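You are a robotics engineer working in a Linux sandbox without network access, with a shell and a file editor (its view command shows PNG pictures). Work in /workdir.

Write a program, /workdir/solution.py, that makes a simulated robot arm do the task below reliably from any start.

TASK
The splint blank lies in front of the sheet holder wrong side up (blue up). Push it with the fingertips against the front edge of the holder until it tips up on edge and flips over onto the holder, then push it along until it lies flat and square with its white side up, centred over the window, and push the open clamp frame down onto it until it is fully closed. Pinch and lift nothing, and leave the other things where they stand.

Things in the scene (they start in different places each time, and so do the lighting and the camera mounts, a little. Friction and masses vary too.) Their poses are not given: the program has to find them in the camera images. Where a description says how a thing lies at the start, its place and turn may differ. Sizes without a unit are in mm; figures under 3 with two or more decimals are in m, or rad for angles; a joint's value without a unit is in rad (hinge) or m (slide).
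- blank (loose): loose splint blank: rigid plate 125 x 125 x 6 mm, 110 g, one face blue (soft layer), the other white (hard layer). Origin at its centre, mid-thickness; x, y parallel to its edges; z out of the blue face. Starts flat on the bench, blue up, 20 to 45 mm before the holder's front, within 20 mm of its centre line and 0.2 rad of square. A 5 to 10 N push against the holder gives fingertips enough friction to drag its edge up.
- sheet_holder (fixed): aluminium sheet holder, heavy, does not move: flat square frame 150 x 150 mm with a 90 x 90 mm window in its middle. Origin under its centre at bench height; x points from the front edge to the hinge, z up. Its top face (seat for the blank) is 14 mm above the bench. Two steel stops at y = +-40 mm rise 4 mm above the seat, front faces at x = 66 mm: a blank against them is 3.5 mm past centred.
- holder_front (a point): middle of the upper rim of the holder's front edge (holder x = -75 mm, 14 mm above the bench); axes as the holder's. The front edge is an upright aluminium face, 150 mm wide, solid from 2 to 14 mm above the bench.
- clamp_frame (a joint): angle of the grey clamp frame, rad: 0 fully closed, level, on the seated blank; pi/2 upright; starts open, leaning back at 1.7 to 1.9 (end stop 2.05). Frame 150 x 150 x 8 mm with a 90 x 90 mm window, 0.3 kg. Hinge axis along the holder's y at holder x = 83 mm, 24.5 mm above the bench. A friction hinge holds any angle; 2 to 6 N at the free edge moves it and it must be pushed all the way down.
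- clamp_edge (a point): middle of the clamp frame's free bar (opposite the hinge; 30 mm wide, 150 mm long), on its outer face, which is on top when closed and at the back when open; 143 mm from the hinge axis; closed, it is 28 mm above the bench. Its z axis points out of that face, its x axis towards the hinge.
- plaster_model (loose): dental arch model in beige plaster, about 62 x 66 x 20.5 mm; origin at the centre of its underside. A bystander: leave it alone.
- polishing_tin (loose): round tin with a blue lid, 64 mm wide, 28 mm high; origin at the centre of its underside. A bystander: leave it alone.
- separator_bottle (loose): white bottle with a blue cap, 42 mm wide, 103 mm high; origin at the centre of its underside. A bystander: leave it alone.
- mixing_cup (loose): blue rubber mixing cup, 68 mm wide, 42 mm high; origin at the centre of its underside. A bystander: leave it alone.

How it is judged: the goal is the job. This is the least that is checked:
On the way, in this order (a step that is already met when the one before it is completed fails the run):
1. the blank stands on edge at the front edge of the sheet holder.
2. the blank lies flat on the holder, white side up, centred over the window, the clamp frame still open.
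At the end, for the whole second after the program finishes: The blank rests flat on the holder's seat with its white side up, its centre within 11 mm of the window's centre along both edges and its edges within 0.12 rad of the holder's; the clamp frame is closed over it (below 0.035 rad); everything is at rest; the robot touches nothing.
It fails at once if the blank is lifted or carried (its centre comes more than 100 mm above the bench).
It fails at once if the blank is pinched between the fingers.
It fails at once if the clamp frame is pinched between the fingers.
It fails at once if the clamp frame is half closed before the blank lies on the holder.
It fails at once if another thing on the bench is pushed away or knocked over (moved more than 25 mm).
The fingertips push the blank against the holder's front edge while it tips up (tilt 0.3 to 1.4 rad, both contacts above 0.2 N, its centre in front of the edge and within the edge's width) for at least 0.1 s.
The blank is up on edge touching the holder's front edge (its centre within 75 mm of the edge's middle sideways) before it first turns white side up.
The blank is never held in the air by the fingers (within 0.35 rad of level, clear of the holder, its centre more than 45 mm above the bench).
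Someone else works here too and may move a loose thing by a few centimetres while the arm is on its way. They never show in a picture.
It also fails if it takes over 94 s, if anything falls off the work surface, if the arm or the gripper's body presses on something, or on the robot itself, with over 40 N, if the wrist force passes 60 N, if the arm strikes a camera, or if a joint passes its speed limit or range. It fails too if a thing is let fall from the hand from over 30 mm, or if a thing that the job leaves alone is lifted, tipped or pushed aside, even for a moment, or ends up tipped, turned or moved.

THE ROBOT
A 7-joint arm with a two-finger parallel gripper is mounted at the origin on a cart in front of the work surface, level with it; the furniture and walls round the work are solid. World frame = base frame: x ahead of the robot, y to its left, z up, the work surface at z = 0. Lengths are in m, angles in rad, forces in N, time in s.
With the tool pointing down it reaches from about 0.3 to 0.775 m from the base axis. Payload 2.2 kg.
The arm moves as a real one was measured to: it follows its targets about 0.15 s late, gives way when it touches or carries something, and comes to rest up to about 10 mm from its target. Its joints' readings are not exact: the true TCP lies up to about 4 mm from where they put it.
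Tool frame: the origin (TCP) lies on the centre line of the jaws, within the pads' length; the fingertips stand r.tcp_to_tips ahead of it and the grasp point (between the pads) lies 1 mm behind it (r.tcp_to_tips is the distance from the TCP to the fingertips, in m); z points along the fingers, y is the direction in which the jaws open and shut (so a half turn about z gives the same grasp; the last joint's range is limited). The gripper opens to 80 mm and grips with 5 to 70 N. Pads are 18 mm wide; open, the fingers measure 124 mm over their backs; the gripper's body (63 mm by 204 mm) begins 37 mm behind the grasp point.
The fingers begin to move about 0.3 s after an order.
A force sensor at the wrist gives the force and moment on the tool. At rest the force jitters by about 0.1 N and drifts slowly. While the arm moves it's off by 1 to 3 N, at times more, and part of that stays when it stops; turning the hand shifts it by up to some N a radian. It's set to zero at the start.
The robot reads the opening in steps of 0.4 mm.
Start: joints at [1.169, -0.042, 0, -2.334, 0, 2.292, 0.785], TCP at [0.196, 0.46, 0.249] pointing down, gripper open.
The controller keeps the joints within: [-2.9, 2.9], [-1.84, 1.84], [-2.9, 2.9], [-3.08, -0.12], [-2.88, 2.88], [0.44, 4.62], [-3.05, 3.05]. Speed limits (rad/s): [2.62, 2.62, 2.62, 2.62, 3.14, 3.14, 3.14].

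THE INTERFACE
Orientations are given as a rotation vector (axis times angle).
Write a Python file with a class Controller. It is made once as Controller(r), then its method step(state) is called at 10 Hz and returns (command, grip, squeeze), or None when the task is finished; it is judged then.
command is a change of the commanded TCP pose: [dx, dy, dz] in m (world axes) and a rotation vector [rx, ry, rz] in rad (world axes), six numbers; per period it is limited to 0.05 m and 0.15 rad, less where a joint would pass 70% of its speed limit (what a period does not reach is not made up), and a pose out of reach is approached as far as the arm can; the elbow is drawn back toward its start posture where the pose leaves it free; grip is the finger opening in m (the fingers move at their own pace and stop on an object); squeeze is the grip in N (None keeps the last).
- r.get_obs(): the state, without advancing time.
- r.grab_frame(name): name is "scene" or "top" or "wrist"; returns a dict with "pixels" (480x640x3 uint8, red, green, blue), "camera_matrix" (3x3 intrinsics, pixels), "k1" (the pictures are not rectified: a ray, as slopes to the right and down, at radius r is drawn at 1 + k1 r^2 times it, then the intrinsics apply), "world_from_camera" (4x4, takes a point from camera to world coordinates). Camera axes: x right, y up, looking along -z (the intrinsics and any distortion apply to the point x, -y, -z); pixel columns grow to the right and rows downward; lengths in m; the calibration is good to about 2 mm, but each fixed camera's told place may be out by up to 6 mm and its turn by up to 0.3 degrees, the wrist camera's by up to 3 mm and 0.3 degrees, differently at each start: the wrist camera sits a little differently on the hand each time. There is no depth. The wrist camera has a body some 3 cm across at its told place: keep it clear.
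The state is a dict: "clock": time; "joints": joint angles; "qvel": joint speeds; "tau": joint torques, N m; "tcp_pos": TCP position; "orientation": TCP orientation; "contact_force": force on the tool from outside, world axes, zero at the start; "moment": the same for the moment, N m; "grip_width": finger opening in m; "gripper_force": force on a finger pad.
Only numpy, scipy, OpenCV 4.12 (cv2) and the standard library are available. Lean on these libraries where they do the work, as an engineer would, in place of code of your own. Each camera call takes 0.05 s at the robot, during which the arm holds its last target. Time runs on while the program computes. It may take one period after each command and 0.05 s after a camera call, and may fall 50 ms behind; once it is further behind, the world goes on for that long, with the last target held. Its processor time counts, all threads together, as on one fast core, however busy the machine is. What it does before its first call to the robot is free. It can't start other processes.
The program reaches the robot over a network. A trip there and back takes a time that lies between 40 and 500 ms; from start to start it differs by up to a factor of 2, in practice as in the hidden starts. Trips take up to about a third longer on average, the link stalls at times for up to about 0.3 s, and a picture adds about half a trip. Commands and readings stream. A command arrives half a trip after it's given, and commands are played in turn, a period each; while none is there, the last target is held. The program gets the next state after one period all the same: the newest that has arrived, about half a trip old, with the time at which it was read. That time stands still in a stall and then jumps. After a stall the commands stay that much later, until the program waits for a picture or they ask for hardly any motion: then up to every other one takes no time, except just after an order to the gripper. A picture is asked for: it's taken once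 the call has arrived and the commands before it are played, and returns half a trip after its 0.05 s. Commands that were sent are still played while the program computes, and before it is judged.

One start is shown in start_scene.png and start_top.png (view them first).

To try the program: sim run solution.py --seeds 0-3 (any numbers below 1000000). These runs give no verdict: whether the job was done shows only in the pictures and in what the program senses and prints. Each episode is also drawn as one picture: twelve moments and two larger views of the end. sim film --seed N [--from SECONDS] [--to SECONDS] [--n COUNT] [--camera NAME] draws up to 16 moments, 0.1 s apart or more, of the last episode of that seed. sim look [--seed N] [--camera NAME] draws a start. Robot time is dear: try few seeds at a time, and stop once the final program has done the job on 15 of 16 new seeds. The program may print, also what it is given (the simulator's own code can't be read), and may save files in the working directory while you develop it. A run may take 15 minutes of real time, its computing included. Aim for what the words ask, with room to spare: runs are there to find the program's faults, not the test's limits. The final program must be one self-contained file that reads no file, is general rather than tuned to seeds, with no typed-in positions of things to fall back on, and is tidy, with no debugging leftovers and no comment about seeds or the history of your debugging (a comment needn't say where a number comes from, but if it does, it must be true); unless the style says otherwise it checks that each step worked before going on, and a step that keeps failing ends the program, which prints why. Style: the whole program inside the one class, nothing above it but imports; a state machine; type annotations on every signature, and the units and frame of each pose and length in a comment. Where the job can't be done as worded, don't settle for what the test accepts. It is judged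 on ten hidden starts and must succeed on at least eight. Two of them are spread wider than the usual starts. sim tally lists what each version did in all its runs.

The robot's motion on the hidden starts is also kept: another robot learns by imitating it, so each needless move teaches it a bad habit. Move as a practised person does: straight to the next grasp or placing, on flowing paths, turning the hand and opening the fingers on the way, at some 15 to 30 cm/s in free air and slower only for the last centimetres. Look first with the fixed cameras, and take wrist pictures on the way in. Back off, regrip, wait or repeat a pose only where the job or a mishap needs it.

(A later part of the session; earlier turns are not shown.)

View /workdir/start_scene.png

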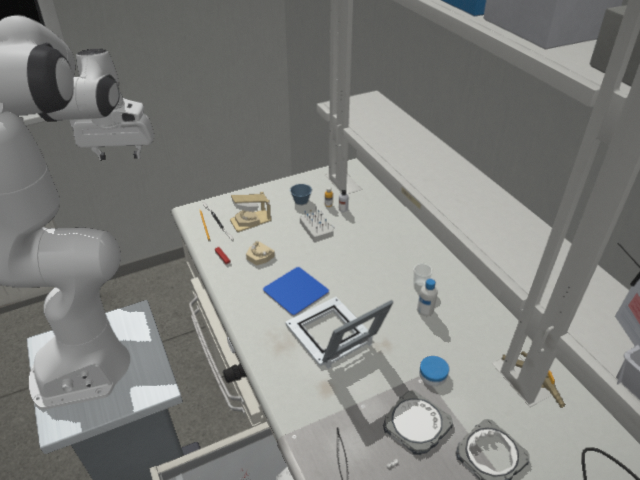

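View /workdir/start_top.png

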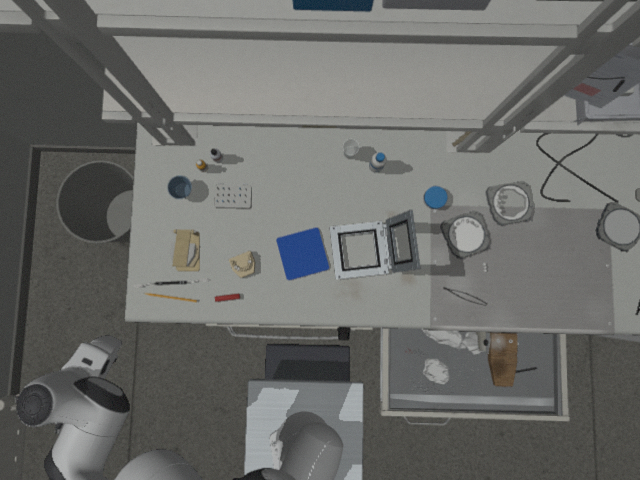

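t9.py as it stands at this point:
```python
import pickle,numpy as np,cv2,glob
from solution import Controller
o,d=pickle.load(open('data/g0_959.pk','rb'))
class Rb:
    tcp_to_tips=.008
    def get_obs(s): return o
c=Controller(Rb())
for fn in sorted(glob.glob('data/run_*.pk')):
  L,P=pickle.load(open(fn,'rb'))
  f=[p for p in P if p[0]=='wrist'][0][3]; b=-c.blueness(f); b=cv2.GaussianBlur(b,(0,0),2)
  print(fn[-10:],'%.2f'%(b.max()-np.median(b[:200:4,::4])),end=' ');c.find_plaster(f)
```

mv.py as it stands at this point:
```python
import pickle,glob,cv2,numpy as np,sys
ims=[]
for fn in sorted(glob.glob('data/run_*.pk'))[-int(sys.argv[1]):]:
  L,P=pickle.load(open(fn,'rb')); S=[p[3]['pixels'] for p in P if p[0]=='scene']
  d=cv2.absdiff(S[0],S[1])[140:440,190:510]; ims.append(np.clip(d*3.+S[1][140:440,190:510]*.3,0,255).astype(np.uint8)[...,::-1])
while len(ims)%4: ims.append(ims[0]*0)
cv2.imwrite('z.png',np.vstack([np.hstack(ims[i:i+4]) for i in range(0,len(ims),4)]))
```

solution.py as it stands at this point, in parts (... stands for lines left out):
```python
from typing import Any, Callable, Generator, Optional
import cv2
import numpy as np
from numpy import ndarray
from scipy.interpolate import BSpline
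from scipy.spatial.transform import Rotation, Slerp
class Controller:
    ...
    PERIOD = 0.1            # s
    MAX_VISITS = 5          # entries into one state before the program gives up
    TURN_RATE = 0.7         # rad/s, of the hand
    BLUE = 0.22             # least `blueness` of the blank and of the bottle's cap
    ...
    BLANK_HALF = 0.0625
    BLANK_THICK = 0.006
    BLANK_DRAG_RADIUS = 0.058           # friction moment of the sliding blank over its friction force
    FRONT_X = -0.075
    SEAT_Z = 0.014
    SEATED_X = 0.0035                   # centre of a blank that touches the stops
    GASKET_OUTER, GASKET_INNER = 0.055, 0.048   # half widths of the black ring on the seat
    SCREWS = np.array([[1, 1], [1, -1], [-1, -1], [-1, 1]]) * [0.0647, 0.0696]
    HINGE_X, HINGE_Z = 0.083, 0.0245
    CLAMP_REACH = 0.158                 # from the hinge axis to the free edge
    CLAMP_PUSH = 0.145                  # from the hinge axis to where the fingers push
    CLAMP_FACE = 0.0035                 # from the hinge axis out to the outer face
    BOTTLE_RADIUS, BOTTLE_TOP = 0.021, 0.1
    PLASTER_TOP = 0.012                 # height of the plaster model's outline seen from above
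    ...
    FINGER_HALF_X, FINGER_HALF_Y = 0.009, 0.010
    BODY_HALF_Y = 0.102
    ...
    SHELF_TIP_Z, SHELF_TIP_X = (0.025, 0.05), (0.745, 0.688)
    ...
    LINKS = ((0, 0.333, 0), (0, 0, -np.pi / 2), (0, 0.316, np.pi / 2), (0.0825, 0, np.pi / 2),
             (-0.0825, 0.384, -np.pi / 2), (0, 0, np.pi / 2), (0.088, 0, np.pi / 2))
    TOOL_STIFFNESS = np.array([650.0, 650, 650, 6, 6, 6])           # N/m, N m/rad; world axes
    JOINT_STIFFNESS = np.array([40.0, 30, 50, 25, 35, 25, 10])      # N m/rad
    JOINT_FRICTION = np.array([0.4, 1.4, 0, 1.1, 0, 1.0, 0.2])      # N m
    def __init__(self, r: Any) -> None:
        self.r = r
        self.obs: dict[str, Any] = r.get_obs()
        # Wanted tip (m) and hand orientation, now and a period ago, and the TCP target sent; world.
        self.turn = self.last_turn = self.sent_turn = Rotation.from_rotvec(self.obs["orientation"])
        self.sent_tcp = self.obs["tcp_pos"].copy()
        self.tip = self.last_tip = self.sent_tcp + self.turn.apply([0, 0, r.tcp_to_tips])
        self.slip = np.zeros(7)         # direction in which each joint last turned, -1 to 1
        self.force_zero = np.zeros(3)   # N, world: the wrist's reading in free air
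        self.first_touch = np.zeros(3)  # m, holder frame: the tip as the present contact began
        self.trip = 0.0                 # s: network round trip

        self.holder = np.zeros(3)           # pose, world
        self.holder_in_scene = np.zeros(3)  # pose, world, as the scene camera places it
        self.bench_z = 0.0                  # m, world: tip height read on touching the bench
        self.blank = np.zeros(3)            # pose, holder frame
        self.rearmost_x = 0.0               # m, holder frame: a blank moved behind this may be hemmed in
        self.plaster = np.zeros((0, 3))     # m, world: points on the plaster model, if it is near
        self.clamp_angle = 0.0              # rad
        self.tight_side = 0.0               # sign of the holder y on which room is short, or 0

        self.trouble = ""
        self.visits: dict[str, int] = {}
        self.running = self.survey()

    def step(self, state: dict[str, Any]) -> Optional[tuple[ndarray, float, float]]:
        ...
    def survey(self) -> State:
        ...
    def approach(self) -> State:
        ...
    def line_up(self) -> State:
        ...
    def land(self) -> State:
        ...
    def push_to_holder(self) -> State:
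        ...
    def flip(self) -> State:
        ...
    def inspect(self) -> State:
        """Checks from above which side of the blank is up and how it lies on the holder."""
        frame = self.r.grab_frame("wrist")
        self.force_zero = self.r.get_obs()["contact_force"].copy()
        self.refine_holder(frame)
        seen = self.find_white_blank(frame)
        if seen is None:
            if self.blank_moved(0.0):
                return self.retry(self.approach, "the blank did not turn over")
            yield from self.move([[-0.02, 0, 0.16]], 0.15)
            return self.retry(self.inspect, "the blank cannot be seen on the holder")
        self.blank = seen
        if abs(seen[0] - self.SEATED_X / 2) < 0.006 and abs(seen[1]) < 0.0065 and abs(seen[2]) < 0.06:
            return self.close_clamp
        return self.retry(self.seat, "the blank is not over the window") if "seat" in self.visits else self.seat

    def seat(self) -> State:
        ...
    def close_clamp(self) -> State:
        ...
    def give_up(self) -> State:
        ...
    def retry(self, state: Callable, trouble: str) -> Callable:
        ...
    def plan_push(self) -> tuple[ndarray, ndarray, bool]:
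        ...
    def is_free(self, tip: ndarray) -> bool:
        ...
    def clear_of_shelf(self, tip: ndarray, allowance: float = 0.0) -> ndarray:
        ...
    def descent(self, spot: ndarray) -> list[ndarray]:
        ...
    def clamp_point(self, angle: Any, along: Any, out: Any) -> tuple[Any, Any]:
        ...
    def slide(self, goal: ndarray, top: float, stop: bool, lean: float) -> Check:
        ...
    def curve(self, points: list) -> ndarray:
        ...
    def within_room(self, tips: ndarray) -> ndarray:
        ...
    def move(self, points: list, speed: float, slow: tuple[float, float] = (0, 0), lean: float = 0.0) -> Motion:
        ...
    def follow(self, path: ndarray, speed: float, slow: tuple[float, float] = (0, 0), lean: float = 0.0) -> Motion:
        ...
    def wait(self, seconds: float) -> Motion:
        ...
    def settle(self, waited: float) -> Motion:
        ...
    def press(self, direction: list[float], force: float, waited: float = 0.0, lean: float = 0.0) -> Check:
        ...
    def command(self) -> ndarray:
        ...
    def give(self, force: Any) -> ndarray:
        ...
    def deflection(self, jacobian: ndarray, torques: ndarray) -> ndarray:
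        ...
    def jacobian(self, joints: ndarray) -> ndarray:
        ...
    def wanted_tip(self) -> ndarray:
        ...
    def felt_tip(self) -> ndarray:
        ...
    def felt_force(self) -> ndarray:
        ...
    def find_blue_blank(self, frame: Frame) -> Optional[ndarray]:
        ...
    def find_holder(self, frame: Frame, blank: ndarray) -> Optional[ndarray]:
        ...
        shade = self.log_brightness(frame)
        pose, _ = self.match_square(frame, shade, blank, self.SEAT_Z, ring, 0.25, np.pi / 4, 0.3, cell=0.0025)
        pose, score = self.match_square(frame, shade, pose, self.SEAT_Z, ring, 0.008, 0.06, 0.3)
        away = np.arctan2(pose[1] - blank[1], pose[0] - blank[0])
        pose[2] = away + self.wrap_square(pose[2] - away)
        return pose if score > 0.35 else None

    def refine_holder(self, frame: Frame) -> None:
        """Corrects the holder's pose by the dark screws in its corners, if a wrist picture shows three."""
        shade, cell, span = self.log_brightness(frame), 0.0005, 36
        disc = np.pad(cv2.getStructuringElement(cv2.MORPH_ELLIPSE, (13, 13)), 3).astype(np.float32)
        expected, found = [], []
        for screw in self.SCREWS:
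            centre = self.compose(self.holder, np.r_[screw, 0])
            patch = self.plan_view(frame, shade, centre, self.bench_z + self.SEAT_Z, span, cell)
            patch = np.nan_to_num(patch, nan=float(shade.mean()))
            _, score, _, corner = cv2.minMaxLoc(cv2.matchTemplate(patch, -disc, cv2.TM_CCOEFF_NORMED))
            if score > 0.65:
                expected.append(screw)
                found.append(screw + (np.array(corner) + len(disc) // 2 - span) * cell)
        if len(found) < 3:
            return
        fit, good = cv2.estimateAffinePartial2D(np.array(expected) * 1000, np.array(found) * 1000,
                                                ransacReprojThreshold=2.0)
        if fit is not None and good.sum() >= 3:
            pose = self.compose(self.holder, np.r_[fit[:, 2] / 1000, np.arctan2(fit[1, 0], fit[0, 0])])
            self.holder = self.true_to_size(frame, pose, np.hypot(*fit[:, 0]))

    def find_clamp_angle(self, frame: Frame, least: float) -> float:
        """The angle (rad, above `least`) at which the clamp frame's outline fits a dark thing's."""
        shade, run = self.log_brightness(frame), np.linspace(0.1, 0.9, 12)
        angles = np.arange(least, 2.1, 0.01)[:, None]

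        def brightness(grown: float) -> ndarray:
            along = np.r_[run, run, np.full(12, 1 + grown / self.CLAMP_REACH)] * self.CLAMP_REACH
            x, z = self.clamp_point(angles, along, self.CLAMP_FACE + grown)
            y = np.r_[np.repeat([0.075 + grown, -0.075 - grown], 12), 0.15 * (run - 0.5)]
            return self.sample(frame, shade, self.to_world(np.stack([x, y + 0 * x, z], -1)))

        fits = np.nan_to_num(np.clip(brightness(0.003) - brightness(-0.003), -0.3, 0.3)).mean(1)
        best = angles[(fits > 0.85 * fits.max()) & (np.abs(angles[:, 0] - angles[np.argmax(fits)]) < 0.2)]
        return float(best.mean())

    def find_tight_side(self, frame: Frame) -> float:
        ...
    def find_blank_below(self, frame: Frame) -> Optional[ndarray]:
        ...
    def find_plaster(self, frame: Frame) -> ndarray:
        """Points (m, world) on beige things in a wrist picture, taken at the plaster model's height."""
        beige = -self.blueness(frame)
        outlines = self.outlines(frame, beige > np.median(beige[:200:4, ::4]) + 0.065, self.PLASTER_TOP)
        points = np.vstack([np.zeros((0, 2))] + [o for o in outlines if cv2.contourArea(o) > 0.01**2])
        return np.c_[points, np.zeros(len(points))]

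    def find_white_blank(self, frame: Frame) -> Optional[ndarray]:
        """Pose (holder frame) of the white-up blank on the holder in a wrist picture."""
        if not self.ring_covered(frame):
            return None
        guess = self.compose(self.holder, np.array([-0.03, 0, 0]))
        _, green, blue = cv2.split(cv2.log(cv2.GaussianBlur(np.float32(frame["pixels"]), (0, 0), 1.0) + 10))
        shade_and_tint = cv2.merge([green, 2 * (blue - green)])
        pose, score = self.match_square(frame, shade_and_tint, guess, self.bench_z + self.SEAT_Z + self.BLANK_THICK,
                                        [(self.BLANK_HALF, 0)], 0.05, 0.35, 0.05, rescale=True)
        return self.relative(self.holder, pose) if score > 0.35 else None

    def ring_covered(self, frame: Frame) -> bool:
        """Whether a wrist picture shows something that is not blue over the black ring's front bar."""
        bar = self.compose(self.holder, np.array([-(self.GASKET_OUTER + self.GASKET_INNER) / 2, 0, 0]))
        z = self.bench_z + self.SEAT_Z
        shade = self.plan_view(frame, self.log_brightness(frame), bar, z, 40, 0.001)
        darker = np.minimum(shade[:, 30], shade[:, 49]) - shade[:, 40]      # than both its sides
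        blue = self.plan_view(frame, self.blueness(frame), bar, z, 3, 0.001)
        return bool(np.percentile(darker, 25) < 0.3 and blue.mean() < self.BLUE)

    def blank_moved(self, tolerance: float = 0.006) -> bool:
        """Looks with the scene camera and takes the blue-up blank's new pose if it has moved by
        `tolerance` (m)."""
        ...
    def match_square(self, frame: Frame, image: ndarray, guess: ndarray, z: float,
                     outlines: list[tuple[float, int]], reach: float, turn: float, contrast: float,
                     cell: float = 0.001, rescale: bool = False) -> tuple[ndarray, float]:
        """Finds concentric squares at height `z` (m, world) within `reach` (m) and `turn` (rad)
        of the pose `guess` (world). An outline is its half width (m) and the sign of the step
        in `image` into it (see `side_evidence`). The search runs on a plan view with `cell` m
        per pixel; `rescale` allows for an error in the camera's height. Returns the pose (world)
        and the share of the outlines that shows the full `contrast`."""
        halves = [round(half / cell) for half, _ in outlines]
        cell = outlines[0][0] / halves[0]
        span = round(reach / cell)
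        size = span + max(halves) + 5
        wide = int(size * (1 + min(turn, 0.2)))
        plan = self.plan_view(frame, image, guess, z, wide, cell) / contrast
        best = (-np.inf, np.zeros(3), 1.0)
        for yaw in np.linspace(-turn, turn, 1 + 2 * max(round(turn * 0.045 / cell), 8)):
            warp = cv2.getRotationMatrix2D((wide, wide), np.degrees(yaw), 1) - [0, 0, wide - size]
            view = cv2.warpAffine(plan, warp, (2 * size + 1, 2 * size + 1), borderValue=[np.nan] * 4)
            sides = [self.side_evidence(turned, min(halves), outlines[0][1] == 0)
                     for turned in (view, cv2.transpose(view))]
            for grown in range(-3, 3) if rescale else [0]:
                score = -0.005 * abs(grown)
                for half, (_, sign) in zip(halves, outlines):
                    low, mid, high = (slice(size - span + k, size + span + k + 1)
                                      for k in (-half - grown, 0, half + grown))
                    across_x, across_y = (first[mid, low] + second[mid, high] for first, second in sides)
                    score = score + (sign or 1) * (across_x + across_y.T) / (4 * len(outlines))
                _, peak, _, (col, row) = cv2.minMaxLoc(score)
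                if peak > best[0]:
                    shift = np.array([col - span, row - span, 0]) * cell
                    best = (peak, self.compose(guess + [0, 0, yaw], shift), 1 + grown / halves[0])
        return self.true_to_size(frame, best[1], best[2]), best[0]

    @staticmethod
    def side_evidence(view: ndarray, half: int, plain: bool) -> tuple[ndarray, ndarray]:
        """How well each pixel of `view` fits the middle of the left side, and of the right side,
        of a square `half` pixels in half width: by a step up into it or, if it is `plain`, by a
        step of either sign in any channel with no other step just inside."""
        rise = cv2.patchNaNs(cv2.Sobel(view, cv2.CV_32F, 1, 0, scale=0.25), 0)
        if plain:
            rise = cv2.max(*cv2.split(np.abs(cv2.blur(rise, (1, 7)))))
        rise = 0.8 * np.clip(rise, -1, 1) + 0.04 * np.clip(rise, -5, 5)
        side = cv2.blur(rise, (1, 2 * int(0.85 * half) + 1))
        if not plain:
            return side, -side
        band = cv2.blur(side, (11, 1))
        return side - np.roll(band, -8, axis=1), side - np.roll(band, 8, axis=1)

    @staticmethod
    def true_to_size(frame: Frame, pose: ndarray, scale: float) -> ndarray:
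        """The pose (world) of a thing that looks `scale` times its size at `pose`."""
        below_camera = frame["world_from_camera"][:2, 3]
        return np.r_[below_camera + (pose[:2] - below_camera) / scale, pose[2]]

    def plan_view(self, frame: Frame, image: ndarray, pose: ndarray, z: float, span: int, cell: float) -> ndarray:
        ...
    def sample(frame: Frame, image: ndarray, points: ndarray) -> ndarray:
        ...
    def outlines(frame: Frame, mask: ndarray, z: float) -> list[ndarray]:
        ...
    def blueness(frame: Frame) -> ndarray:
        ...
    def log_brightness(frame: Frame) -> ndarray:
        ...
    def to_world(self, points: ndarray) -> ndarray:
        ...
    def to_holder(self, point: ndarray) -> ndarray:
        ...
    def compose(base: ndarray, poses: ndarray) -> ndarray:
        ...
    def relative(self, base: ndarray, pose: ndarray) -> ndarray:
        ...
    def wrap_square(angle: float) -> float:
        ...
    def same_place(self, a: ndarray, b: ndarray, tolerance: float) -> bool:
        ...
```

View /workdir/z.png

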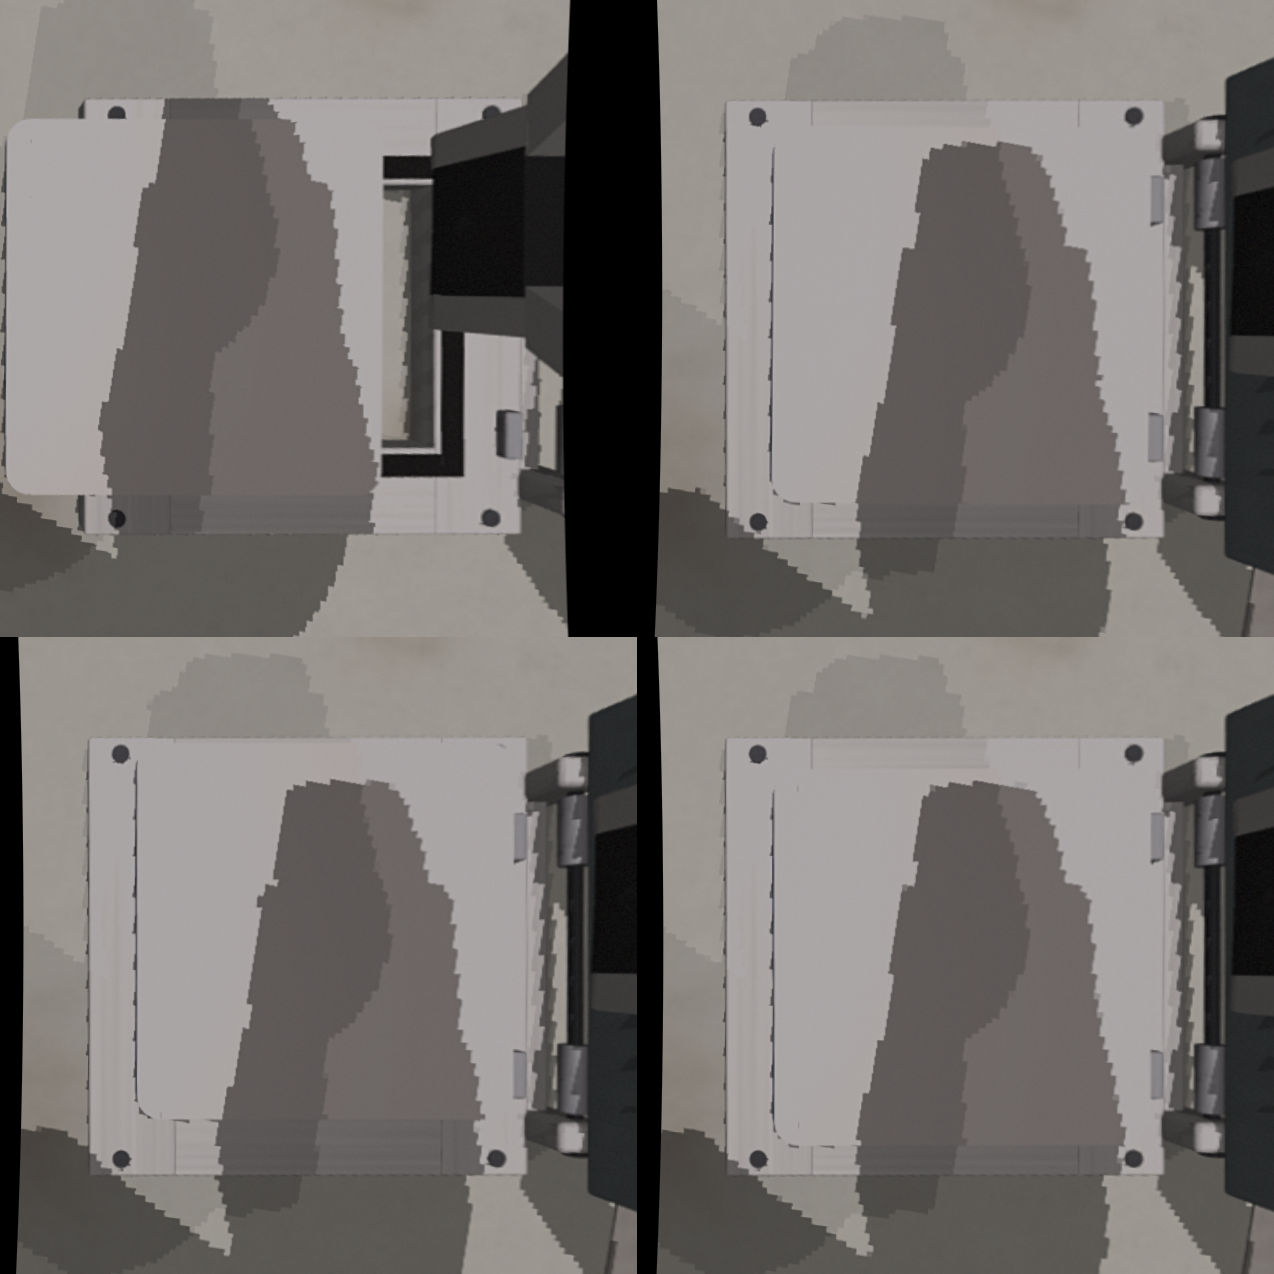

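```bash
cd /workdir; cp solution.py solution_v1.py; sed -n '/    def refine_holder/,/    def find_clamp_angle/p;/    def find_white_blank/,/    def blank_moved/p' solution.py; python3 - <<'E'
s=open('solution.py').read()
def rep(a,b):
    global s
    assert a in s, a
    s=s.replace(a,b)
a=s.index("    def refine_holder("); b=s.index("    def find_clamp_angle(")
s=s[:a]+'''    def refine_holder(self, frame: Frame) -> bool:
        """Corrects the holder's pose, and the seat's height as the wrist camera has it, by the
        dark screws in the holder's corners. False if the picture shows fewer than three."""
        shade, cell, span = self.log_brightness(frame), 0.0005, 36
        disc = np.pad(cv2.getStructuringElement(cv2.MORPH_ELLIPSE, (13, 13)), 3).astype(np.float32)
        expected, found = [], []        # m, holder frame
        for screw in self.SCREWS:
            centre = self.compose(self.holder, np.r_[screw, 0])
            patch = self.plan_view(frame, shade, centre, self.seat_seen_z, span, cell)
            patch = np.nan_to_num(patch, nan=float(shade.mean()))
            _, score, _, corner = cv2.minMaxLoc(cv2.matchTemplate(patch, -disc, cv2.TM_CCOEFF_NORMED))
            if score > 0.65:
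                expected.append(screw)
                found.append(screw + (np.array(corner) + len(disc) // 2 - span) * cell)
        if len(found) < 3:
            return False
        fit, good = cv2.estimateAffinePartial2D(np.array(expected) * 1000, np.array(found) * 1000,
                                                ransacReprojThreshold=2.0)
        if fit is None or good.sum() < 3:
            return False
        pose = self.compose(self.holder, np.r_[fit[:, 2] / 1000, np.arctan2(fit[1, 0], fit[0, 0])])
        scale, camera_z = np.hypot(*fit[:, 0]), frame["world_from_camera"][2, 3]
        self.holder = self.true_to_size(frame, pose, scale)
        self.seat_seen_z = camera_z - (camera_z - self.seat_seen_z) / scale
        return True

'''+s[b:]
a=s.index("    def find_white_blank("); b=s.index("    def ring_covered(")
s=s[:a]+'''    def find_white_blank(self, frame: Frame) -> Optional[ndarray]:
        """Pose (holder frame) of the white-up blank on the holder in a wrist picture. The holder's
        own outline is left out: it often shows more clearly than the blank's."""
        to_scale = self.refine_holder(frame)
        if not self.ring_covered(frame):
            return None
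        _, green, blue = cv2.split(cv2.log(cv2.GaussianBlur(np.float32(frame["pixels"]), (0, 0), 1.0) + 10))
        shade_and_tint = cv2.merge([green, 2 * (blue - green)])
        corners = self.compose(self.holder, np.c_[np.sign(self.SCREWS) * self.FRONT_X, np.zeros(4)])
        sides = np.linspace(corners, np.roll(corners, 1, axis=0), 12, axis=1) * [1, 1, 0] + [0, 0, self.seat_seen_z]
        cv2.polylines(shade_and_tint, np.int32(np.stack(self.project(frame, sides), -1).round()), False,
                      [np.nan] * 2, thickness=7 if to_scale else 15)
        guess = self.compose(self.holder, np.array([-0.03, 0, 0]))
        pose, score = self.match_square(frame, shade_and_tint, guess, self.seat_seen_z + self.BLANK_THICK,
                                        [(self.BLANK_HALF, 0)], 0.05, 0.35, 0.035, rescale=not to_scale)
        return self.relative(self.holder, pose) if score > 0.25 else None

'''+s[b:]
rep("""        z = self.bench_z + self.SEAT_Z
        shade = self.plan_view(frame, self.log_brightness(frame), bar, z, 40, 0.001)""","""        shade = self.plan_view(frame, self.log_brightness(frame), bar, self.seat_seen_z, 40, 0.001)""")
rep("bar, z, 3, 0.001)","bar, self.seat_seen_z, 3, 0.001)")
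rep("        self.refine_holder(frame)\n        seen =","        seen =")
rep("""        self.blank = np.zeros(3)            # pose, holder frame
""","""        self.seat_seen_z = self.SEAT_Z      # m, world: the seat's height as the wrist camera has it
        self.blank = np.zeros(3)            # pose, holder frame
""")
a=s.index("    @staticmethod\n    def sample("); b=s.index("    @staticmethod\n    def outlines(")
s=s[:a]+'''    def sample(self, frame: Frame, image: ndarray, points: ndarray) -> ndarray:
        """`image` at a grid of `points` (m, world); NaN outside the picture."""
        return cv2.remap(image, *self.project(frame, points), cv2.INTER_LINEAR, borderValue=[np.nan] * 4)

    @staticmethod
    def project(frame: Frame, points: ndarray) -> tuple[ndarray, ndarray]:
        """The pixel columns and rows of `points` (m, world)."""
        camera, matrix = frame["world_from_camera"], frame["camera_matrix"]
        right, up, back = np.moveaxis((points - camera[:3, 3]) @ camera[:3, :3], -1, 0)
        u, v = right / -back, up / back
        stretch = 1 + frame["k1"] * np.minimum(u * u + v * v, 1)
        return (np.float32(u * stretch * matrix[0, 0] + matrix[0, 2]),
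                np.float32(v * stretch * matrix[1, 1] + matrix[1, 2]))

'''+s[b:]
open('solution.py','w').write(s)
E
cat > t11.py <<'E'
import pickle,numpy as np,cv2,glob,sys
import solution,solution_v1
np.set_printoptions(precision=1,suppress=True,linewidth=200)
o,d=pickle.load(open('data/g0_959.pk','rb'))
class Rb:
    tcp_to_tips=.008
    def get_obs(s): return o
src=open('solution.py').read().replace("                _, peak, _, (col, row) = cv2.minMaxLoc(score)\n","                _, peak, _, (col, row) = cv2.minMaxLoc(score)\n                self.maps.append(score.max(1))\n")
ns={};exec(src,ns)
for fn in sorted(glob.glob('data/run_*.pk')):
  L,P=pickle.load(open(fn,'rb')); c=ns['Controller'](Rb()); v=solution_v1.Controller(Rb()); out=fn[-10:-3]
  for p in [p for p in P if p[0]=='wrist' and p[1]=='inspect'][:5 if '2217686' in fn else 2]:
    c.maps=[];c.holder=p[4];c.bench_z=p[5];r=c.find_white_blank(p[3])
    v.holder=p[4];v.bench_z=p[5];v.refine_holder(p[3]);r0=v.find_white_blank(p[3])
    if r is None: out+=' | None'; continue
    m=np.max(c.maps,0); i=m.argmax(); far=np.abs(np.arange(len(m))-i)>=4
    out+=' | %s was %s sc %.2f mg %.2f'%(r*1e3,r0[:2]*1e3,m[i],m[i]-m[far].max())
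  print(out)
E
python3 t11.py
```

```text
    def refine_holder(self, frame: Frame) -> None:
        """Corrects the holder's pose by the dark screws in its corners, if a wrist picture shows three."""
        shade, cell, span = self.log_brightness(frame), 0.0005, 36
        disc = np.pad(cv2.getStructuringElement(cv2.MORPH_ELLIPSE, (13, 13)), 3).astype(np.float32)
        expected, found = [], []
        for screw in self.SCREWS:
            centre = self.compose(self.holder, np.r_[screw, 0])
            patch = self.plan_view(frame, shade, centre, self.bench_z + self.SEAT_Z, span, cell)
            patch = np.nan_to_num(patch, nan=float(shade.mean()))
            _, score, _, corner = cv2.minMaxLoc(cv2.matchTemplate(patch, -disc, cv2.TM_CCOEFF_NORMED))
            if score > 0.65:
                expected.append(screw)
                found.append(screw + (np.array(corner) + len(disc) // 2 - span) * cell)
        if len(found) < 3:
            return
        fit, good = cv2.estimateAffinePartial2D(np.array(expected) * 1000, np.array(found) * 1000,
                                                ransacReprojThreshold=2.0)
        if fit is not None and good.sum() >= 3:
            pose = self.compose(self.holder, np.r_[fit[:, 2] / 1000, np.arctan2(fit[1, 0], fit[0, 0])])
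            self.holder = self.true_to_size(frame, pose, np.hypot(*fit[:, 0]))

    def find_clamp_angle(self, frame: Frame, least: float) -> float:
    def find_white_blank(self, frame: Frame) -> Optional[ndarray]:
        """Pose (holder frame) of the white-up blank on the holder in a wrist picture."""
        if not self.ring_covered(frame):
            return None
        guess = self.compose(self.holder, np.array([-0.03, 0, 0]))
        _, green, blue = cv2.split(cv2.log(cv2.GaussianBlur(np.float32(frame["pixels"]), (0, 0), 1.0) + 10))
        shade_and_tint = cv2.merge([green, 2 * (blue - green)])
        pose, score = self.match_square(frame, shade_and_tint, guess, self.bench_z + self.SEAT_Z + self.BLANK_THICK,
                                        [(self.BLANK_HALF, 0)], 0.05, 0.35, 0.05, rescale=True)
        return self.relative(self.holder, pose) if score > 0.35 else None

    def ring_covered(self, frame: Frame) -> bool:
        """Whether a wrist picture shows something that is not blue over the black ring's front bar."""
        bar = self.compose(self.holder, np.array([-(self.GASKET_OUTER + self.GASKET_INNER) / 2, 0, 0]))
        z = self.bench_z + self.SEAT_Z
        shade = self.plan_view(frame, self.log_brightness(frame), bar, z, 40, 0.001)
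        darker = np.minimum(shade[:, 30], shade[:, 49]) - shade[:, 40]      # than both its sides
        blue = self.plan_view(frame, self.blueness(frame), bar, z, 3, 0.001)
        return bool(np.percentile(darker, 25) < 0.3 and blue.mean() < self.BLUE)

    def blank_moved(self, tolerance: float = 0.006) -> bool:
2187068 | [-41.1   7.1   0. ] was [-42.1   7.1] sc 0.64 mg 0.09 | [-10.4   4.7 284.4] was [-10.1   4.9] sc 0.68 mg 0.27
2192009 | [-40.1   3.    0. ] was [-41.1   3. ] sc 0.85 mg 0.33 | [3.3 5.  0. ] was [3.3 5. ] sc 0.84 mg 0.33
2192226 | [-41.    6.3 -21.9] was [-41.1   7.1] sc 0.64 mg 0.10 | [3.3 7.1 0. ] was [1.2 7.1] sc 0.56 mg 0.13
2192292 | [-44.1   2.    0. ] was [-43.8   1.2] sc 0.84 mg 0.36 | [3.3 8.1 0. ] was [3.6 8.3] sc 0.63 mg 0.13
2194093 | [-43.1   2.    0. ] was [-43.1   1. ] sc 0.78 mg 0.37 | [3.3 3.  0. ] was [3.3 3. ] sc 0.79 mg 0.37
2194111 | [-41.1  -1.    0. ] was [-41.8  -1.6] sc 0.73 mg 0.20 | [3.3 1.  0. ] was [3.6 1.1] sc 0.64 mg 0.22
2194131 | [-41.1   2.    0. ] was [-41.8   2.2] sc 0.85 mg 0.37 | [ 3.3 -2.   0. ] was [ 3.6 -1.9] sc 0.86 mg 0.35
2194145 | [-42.1  -1.8 -21.9] was [-41.9  -2.6] sc 0.77 mg 0.27 | [3.3 1.  0. ] was [3.6 1.1] sc 0.76 mg 0.18
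2195773 | [-43.    5.3 -21.9] was [-43.1   5. ] sc 0.76 mg 0.26 | [3.3 2.  0. ] was [3.3 2. ] sc 0.60 mg 0.20
2195809 | [-39.1  12.1   0. ] was [-39.1  12.1] sc 0.58 mg 0.13 | [3.3 1.  0. ] was [2.3 1. ] sc 0.75 mg 0.34
2195878 | [-40.1   1.    0. ] was [-40.1   1. ] sc 0.82 mg 0.28 | [3.3 1.  0. ] was [3.3 1. ] sc 0.80 mg 0.37
2195890 | [-38.7  18.3 -21.9] was [-38.7  18.3] sc 0.87 mg 0.40 | [3.3 2.  0. ] was [3.3 2. ] sc 0.56 mg 0.16
2196313 | [-43.1  -4.    0. ] was [-42.8  -3.9] sc 0.82 mg 0.37 | [3.3 2.  0. ] was [3.6 2.2] sc 0.78 mg 0.33
2196440 | [-41.1   6.    0. ] was [-41.8   6.1] sc 0.94 mg 0.37 | [3.3 1.  0. ] was [3.6 0.1] sc 0.92 mg 0.27
2203854 | [-40.1  12.1   0. ] was [-40.1  12.1] sc 0.63 mg 0.15 | [3.3 2.  0. ] was [3.3 2. ] sc 0.78 mg 0.30
2203911 | [-43.1   2.    0. ] was [-43.9   1.4] sc 0.85 mg 0.30 | [3.3 6.  0. ] was [0.2 8.1] sc 0.64 mg 0.07
2203956 | [-40.1   5.    0. ] was [-42.1   5. ] sc 0.89 mg 0.32 | [3.3 1.  0. ] was [3.6 1.1] sc 0.86 mg 0.35
2207308 | [-43.1  10.1   0. ] was [-44.9   9.7] sc 0.72 mg 0.19 | [3.3 0.  0. ] was [ 2.6 -0.9] sc 0.75 mg 0.24
2207316 | [-41.1  16.1   0. ] was [-41.1  15.1] sc 0.85 mg 0.37 | [3.3 1.  0. ] was [3.3 1. ] sc 0.75 mg 0.28
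2208481 | [-45.1   1.    0. ] was [-46.1   1. ] sc 0.67 mg 0.17 | [3.3 0.  0. ] was [ 2.3 -0. ] sc 0.57 mg 0.20
2209755 | None | None
2211372 | [-41.1   5.    0. ] was [-42.1   5. ] sc 0.75 mg 0.28 | [3.3 1.  0. ] was [3.3 1. ] sc 0.75 mg 0.35
2211383 | [-40.1   4.    0. ] was [-40.8   3.2] sc 0.79 mg 0.31 | [3.3 1.  0. ] was [3.6 1.1] sc 0.79 mg 0.27
2213016 | [-41.1   4.    0. ] was [-41.1   3. ] sc 0.76 mg 0.32 | [3.3 0.  0. ] was [3.3 0. ] sc 0.74 mg 0.35
2213687 | None | [-47.2   3.7  21.9] was [-48.1   4. ] sc 0.89 mg 0.43
2214222 | [-42.1  -2.    0. ] was [-41.8  -2. ] sc 0.73 mg 0.25 | [3.3 1.  0. ] was [3.6 1.1] sc 0.69 mg 0.28
2214237 | [-40.1   2.    0. ] was [-40.9   1.9] sc 0.79 mg 0.27 | [3.3 2.  0. ] was [3.6 1.1] sc 0.67 mg 0.20
2217686 | [-40.1   3.    0. ] was [-39.8   2.9] sc 0.66 mg 0.22 | [  3.3   1.3 -21.9] was [ 0.7 -7. ] sc 0.44 mg 0.00 | [3.3 8.1 0. ] was [2.9 8.8] sc 0.44 mg 0.04 | [ 3.3 -1.   0. ] was [ 2.9 -8. ] sc 0.50 mg 0.06 | [ 3.3 10.1  0. ] was [2.9 8.8] sc 0.50 mg 0.13
```

```bash
cd /workdir; python3 - <<'E'
s=open('solution.py').read()
def rep(a,b):
    global s
    assert a in s, a
    s=s.replace(a,b)
rep("cell: float = 0.001, rescale: bool = False) -> tuple[ndarray, float]:","cell: float = 0.001, rescale: bool = False, trust: float = 0.0) -> tuple[ndarray, float]:")
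rep("""        per pixel; `rescale` allows for an error in the camera's height. Returns the pose (world)
        and the share of the outlines that shows the full `contrast`.""","""        per pixel; `rescale` allows for an error in the camera's height. Returns the pose (world)
        and a score: the share of the outlines that shows the full `contrast`, less `trust` if
        they lie off the guess's x axis.""")
rep("""        best = (-np.inf, np.zeros(3), 1.0)
""","""        doubt = trust * np.minimum(np.abs(np.arange(-span, span + 1)) * cell / 0.006, 1)[:, None]**2
        best = (-np.inf, np.zeros(3), 1.0)
""")
rep("score = -0.005 * abs(grown)","score = -0.005 * abs(grown) - doubt")
rep("""        own outline is left out: it often shows more clearly than the blank's.""","""        own outline is left out: it often shows more clearly than the blank's. Once the blank has
        been slid to the centre line, a near tie is settled in favour of that line.""")
rep("""0.05, 0.35, 0.035, rescale=not to_scale)""","""0.05, 0.35, 0.035, rescale=not to_scale,
                                        trust=0.05 if "seat" in self.visits else 0.0)""")
rep("""        if abs(seen[0] - self.SEATED_X / 2) < 0.006 and abs(seen[1]) < 0.0065 and abs(seen[2]) < 0.06:""","""        aside = 0.0065 if self.visits.get("seat", 0) < 2 else 0.009     # m, the most that is accepted
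        if abs(seen[0] - self.SEATED_X / 2) < 0.006 and abs(seen[1]) < aside and abs(seen[2]) < 0.06:""")
open('solution.py','w').write(s)
E
sed -i 's/c.maps=\[\];c.holder=p\[4\];/c.maps=[];c.visits={"seat":1} if abs(p[6][0])<.1 else {};c.holder=p[4];/' t11.py; python3 t11.py | grep -e 2217686 -e 2203911 -e 2192226 -e 2192292 -e 2187068; awk 'length>120{print FNR": "length}' solution.py; sim run solution.py --seeds 2005 | grep -v drawn;  sim run solution.py --seeds 3000-3007 | grep -v -e drawn -e printed
```

```text
2187068 | [-41.1   7.1   0. ] was [-42.1   7.1] sc 0.64 mg 0.09 | [-10.4   4.7 284.4] was [-10.1   4.9] sc 0.68 mg 0.32
2192226 | [-41.    6.3 -21.9] was [-41.1   7.1] sc 0.64 mg 0.10 | [3.3 7.1 0. ] was [1.2 7.1] sc 0.51 mg 0.09
2192292 | [-44.1   2.    0. ] was [-43.8   1.2] sc 0.84 mg 0.36 | [3.3 8.1 0. ] was [3.6 8.3] sc 0.58 mg 0.10
2203911 | [-43.1   2.    0. ] was [-43.9   1.4] sc 0.85 mg 0.30 | [3.3 6.  0. ] was [0.2 8.1] sc 0.59 mg 0.02
2217686 | [-40.1   3.    0. ] was [-39.8   2.9] sc 0.66 mg 0.22 | [  3.3   1.3 -21.9] was [ 0.7 -7. ] sc 0.43 mg 0.04 | [3.3 8.1 0. ] was [2.9 8.8] sc 0.39 mg 0.04 | [ 3.3 -1.   0. ] was [ 2.9 -8. ] sc 0.50 mg 0.11 | [ 3.3 10.1  0. ] was [2.9 8.8] sc 0.45 mg 0.13
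seed 2005: ran (21.51 s, 0.24 s of it while the program computed)
  peaks (forces smoothed over 0.04 s; joint_speed as a share of its limit): {'wrist_N': 19.27, 'joint_speed': 0.34}
  printed:
    Done: the blank is seated white side up and the clamp frame is closed.
1 run
seed 3000: ran (21.98 s, 0.3 s of it while the program computed)
  peaks (forces smoothed over 0.04 s; joint_speed as a share of its limit): {'wrist_N': 19.99, 'joint_speed': 0.3}
    Done: the blank is seated white side up and the clamp frame is closed.
seed 3001: ran (21.22 s, 0.25 s of it while the program computed)
  peaks (forces smoothed over 0.04 s; joint_speed as a share of its limit): {'wrist_N': 18.33, 'joint_speed': 0.28}
    Done: the blank is seated white side up and the clamp frame is closed.
seed 3002: ran (22.41 s, 0.23 s of it while the program computed)
  peaks (forces smoothed over 0.04 s; joint_speed as a share of its limit): {'wrist_N': 16.92, 'joint_speed': 0.4}
    Done: the blank is seated white side up and the clamp frame is closed.
seed 3003: ran (21.6 s, 0.25 s of it while the program computed)
  peaks (forces smoothed over 0.04 s; joint_speed as a share of its limit): {'wrist_N': 19.16, 'joint_speed': 0.27}
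    Done: the blank is seated white side up and the clamp frame is closed.
seed 3004: ran (21.08 s, 0.26 s of it while the program computed)
  peaks (forces smoothed over 0.04 s; joint_speed as a share of its limit): {'wrist_N': 18.82, 'joint_speed': 0.27}
    Done: the blank is seated white side up and the clamp frame is closed.
seed 3005: ran (21.56 s, 0.28 s of it while the program computed)
  peaks (forces smoothed over 0.04 s; joint_speed as a share of its limit): {'wrist_N': 16.93, 'joint_speed': 0.4}
    Done: the blank is seated white side up and the clamp frame is closed.
seed 3006: ran (20.64 s, 0.22 s of it while the program computed)
  peaks (forces smoothed over 0.04 s; joint_speed as a share of its limit): {'wrist_N': 19.01, 'joint_speed': 0.26}
    Done: the blank is seated white side up and the clamp frame is closed.
seed 3007: ran (21.8 s, 0.24 s of it while the program computed)
  peaks (forces smoothed over 0.04 s; joint_speed as a share of its limit): {'wrist_N': 18.9, 'joint_speed': 0.28}
    Done: the blank is seated white side up and the clamp frame is closed.
8 run
```

```bash
cd /workdir; sim run solution.py --seeds 3008-3015 | grep -v -e drawn -e printed; sim tally | tail -4; python3 - <<'E'
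import cv2,glob,numpy as np
ims=[]
for s in range(3000,3016):
    f=sorted(glob.glob('pics/film_*_%d.png'%s))[-1]; im=cv2.imread(f)[675:,:600]
    im=cv2.resize(im,(400,300),interpolation=cv2.INTER_AREA); cv2.putText(im,str(s),(5,290),0,.7,(0,0,255),2); ims.append(im)
cv2.imwrite('z.png',np.vstack([np.hstack(ims[i:i+4]) for i in range(0,16,4)]))
E
```

View /workdir/z.png

```text
seed 3008: ran (21.01 s, 0.24 s of it while the program computed)
  peaks (forces smoothed over 0.04 s; joint_speed as a share of its limit): {'wrist_N': 19.26, 'joint_speed': 0.28}
    Done: the blank is seated white side up and the clamp frame is closed.
seed 3009: ran (21.27 s, 0.25 s of it while the program computed)
  peaks (forces smoothed over 0.04 s; joint_speed as a share of its limit): {'wrist_N': 19.04, 'joint_speed': 0.41}
    Done: the blank is seated white side up and the clamp frame is closed.
seed 3010: ran (22.62 s, 0.26 s of it while the program computed)
  peaks (forces smoothed over 0.04 s; joint_speed as a share of its limit): {'wrist_N': 17.97, 'joint_speed': 0.24}
    Done: the blank is seated white side up and the clamp frame is closed.
seed 3011: ran (21.88 s, 0.23 s of it while the program computed)
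  peaks (forces smoothed over 0.04 s; joint_speed as a share of its limit): {'wrist_N': 19.11, 'joint_speed': 0.31}
    Done: the blank is seated white side up and the clamp frame is closed.
seed 3012: ran (21.17 s, 0.25 s of it while the program computed)
  peaks (forces smoothed over 0.04 s; joint_speed as a share of its limit): {'wrist_N': 19.12, 'joint_speed': 0.28}
    Done: the blank is seated white side up and the clamp frame is closed.
seed 3013: ran (21.54 s, 0.23 s of it while the program computed)
  peaks (forces smoothed over 0.04 s; joint_speed as a share of its limit): {'wrist_N': 17.34, 'joint_speed': 0.41}
    Done: the blank is seated white side up and the clamp frame is closed.
seed 3014: ran (21.69 s, 0.24 s of it while the program computed)
  peaks (forces smoothed over 0.04 s; joint_speed as a share of its limit): {'wrist_N': 18.7, 'joint_speed': 0.35}
    Done: the blank is seated white side up and the clamp frame is closed.
seed 3015: ran (21.76 s, 0.41 s of it while the program computed)
  peaks (forces smoothed over 0.04 s; joint_speed as a share of its limit): {'wrist_N': 16.65, 'joint_speed': 0.4}
    Done: the blank is seated white side up and the clamp frame is closed.
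8 run
version 16, dev.py: 2 runs, on seeds 107,116; peak wrist force 19 N, highest fall 16 mm, largest shift of a thing to be left alone 0 mm
version 17, solution.py: 8 runs, on seeds 2000-2007; peak wrist force 19 N, highest fall 16 mm, largest shift of a thing to be left alone 0 mm
version 18, dev.py: 1 runs, on seeds 2005; peak wrist force 19 N, highest fall 14 mm, largest shift of a thing to be left alone 0 mm
version 19, solution.py as it stands: 17 runs, on seeds 2005,3000-3015; peak wrist force 20 N, highest fall 16 mm, largest shift of a thing to be left alone 0 mm
```

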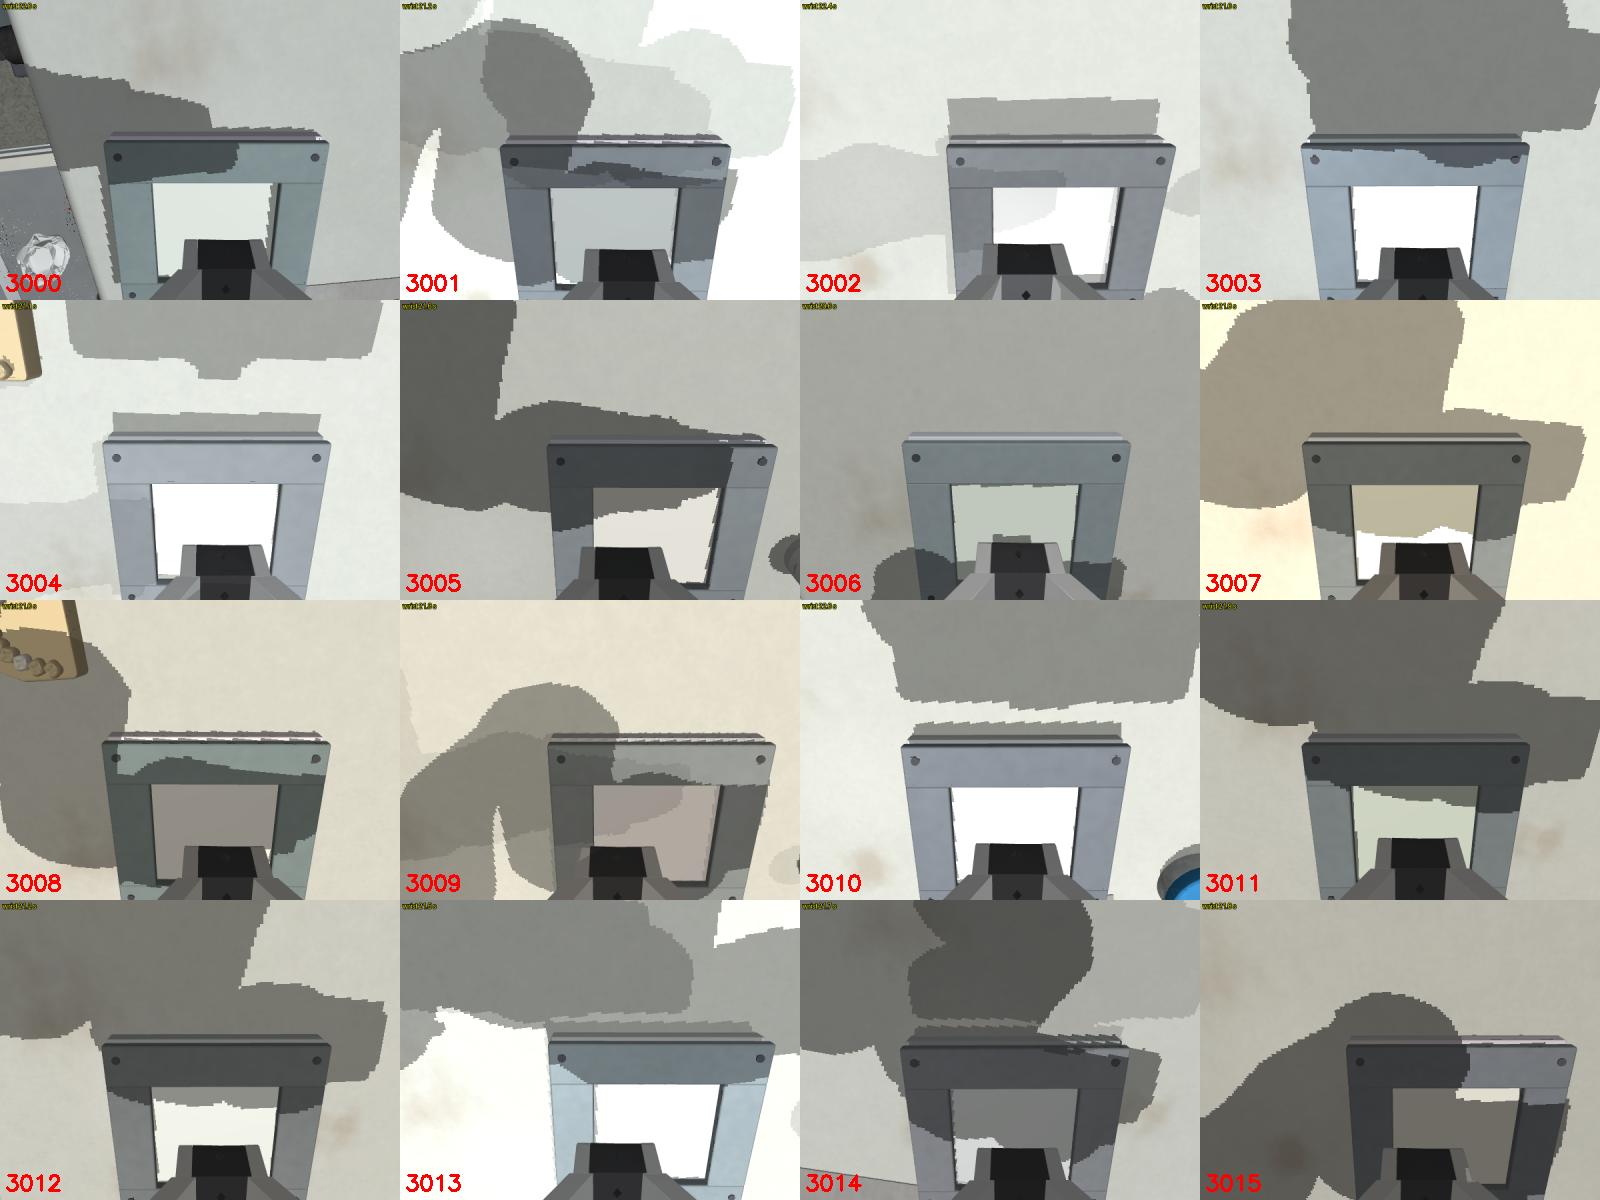

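```bash
cd /workdir; mkdir -p chk; for p in 3000:21.98 3001:21.22 3002:22.41 3003:21.6 3004:21.08 3005:21.56 3006:20.64 3007:21.8 3008:21.01 3009:21.27 3010:22.62 3011:21.88 3012:21.17 3013:21.54 3014:21.69 3015:21.76; do s=${p%:*}; t=$(python3 -c "print(round(${p#*:}-6.6,1))"); f=$(sim film --seed $s --from $t --to $(python3 -c "print($t+0.1)") --n 2 --camera wrist | awk '{print $2}'); cp $f chk/$s.png; done; python3 - <<'E'
import cv2,numpy as np
ims=[]
for s in range(3000,3016):
    im=cv2.imread('chk/%d.png'%s); h=im.shape[0]; im=im[:,:h*4//3]
    im=cv2.resize(im,(400,300),interpolation=cv2.INTER_CUBIC); cv2.putText(im,str(s),(5,290),0,.7,(0,0,255),2); ims.append(im)
cv2.imwrite('z.png',np.vstack([np.hstack(ims[i:i+4]) for i in range(0,16,4)]))
E
python3 - <<'E'
import ast
t=ast.parse(open('/workdir/solution.py').read())
print([type(n).__name__ for n in t.body])
print('unannotated',[f.name for f in ast.walk(t) if isinstance(f,ast.FunctionDef) and (f.returns is None or any(a.annotation is None and a.arg!='self' for a in f.args.args))])
E
grep -n -i -e seed -e debug -e "open(" solution.py; sim tally | tail -1
```

View /workdir/z.png

```text
['ImportFrom', 'Import', 'Import', 'ImportFrom', 'ImportFrom', 'ImportFrom', 'ClassDef']
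unannotated []
version 19, solution.py as it stands: 17 runs, on seeds 2005,3000-3015; peak wrist force 20 N, highest fall 16 mm, largest shift of a thing to be left alone 0 mm
```

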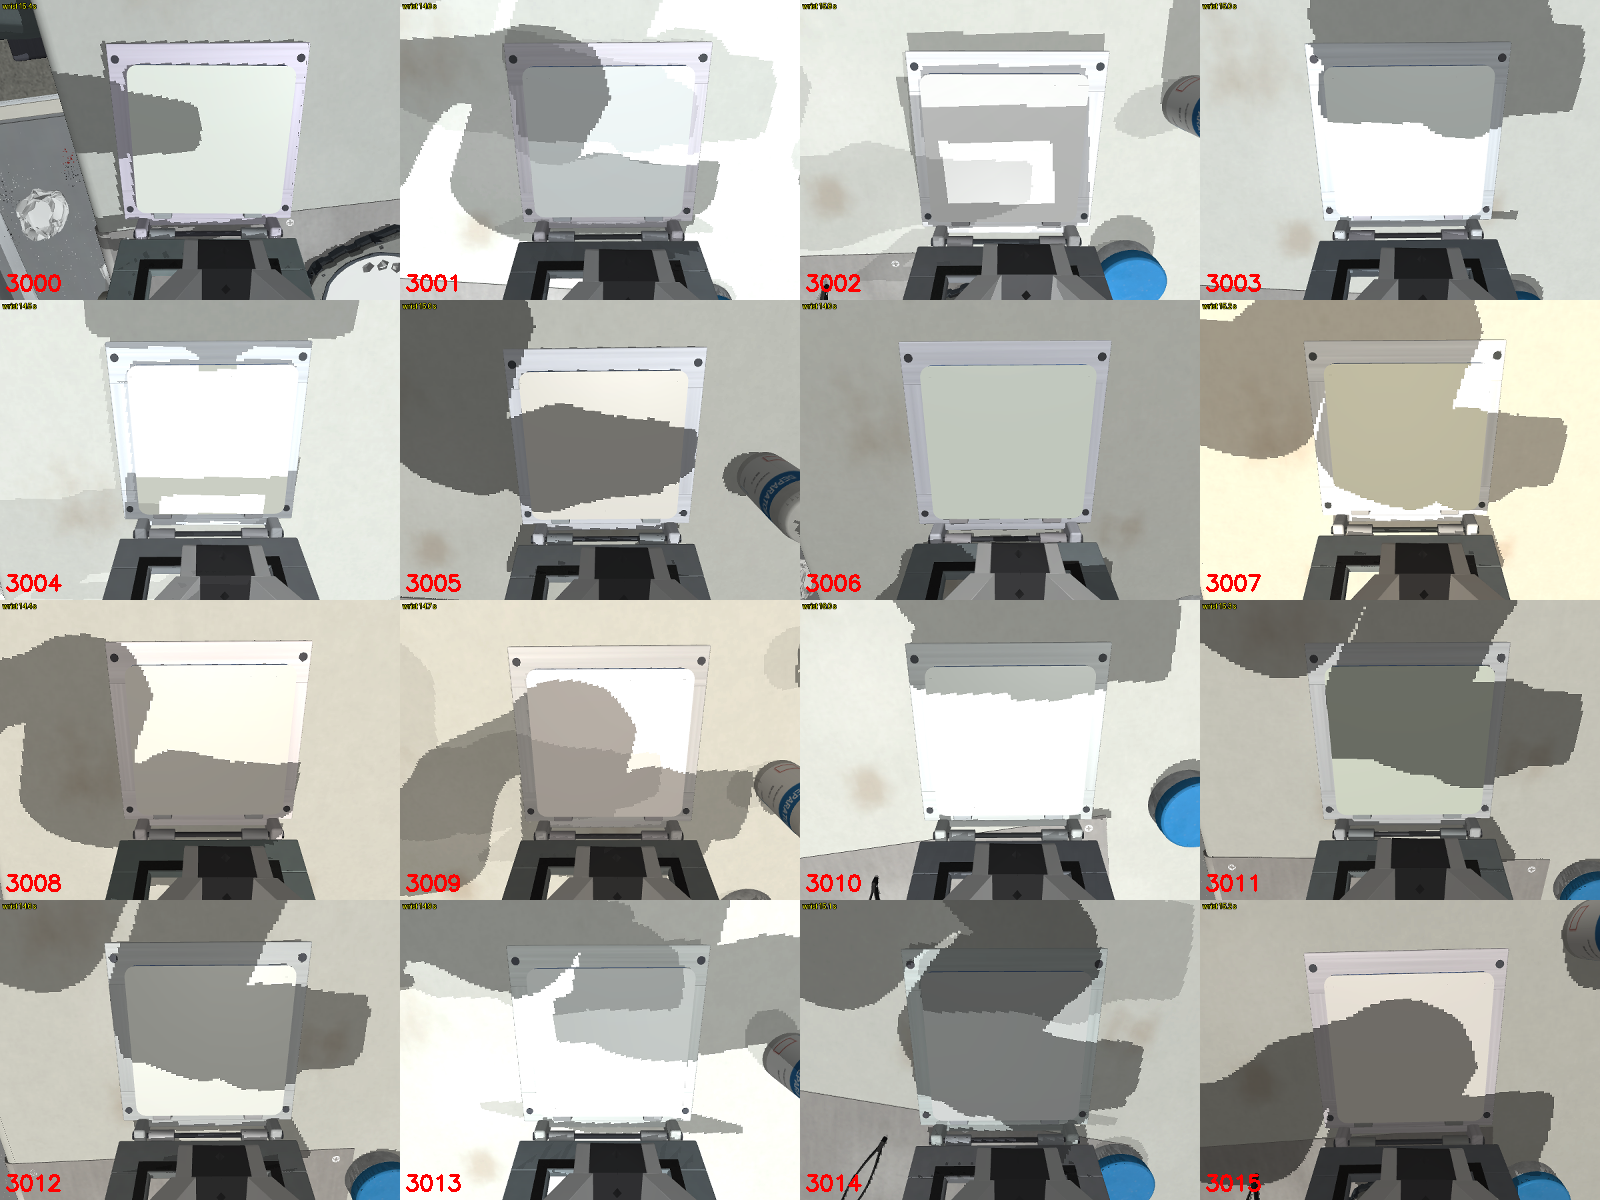

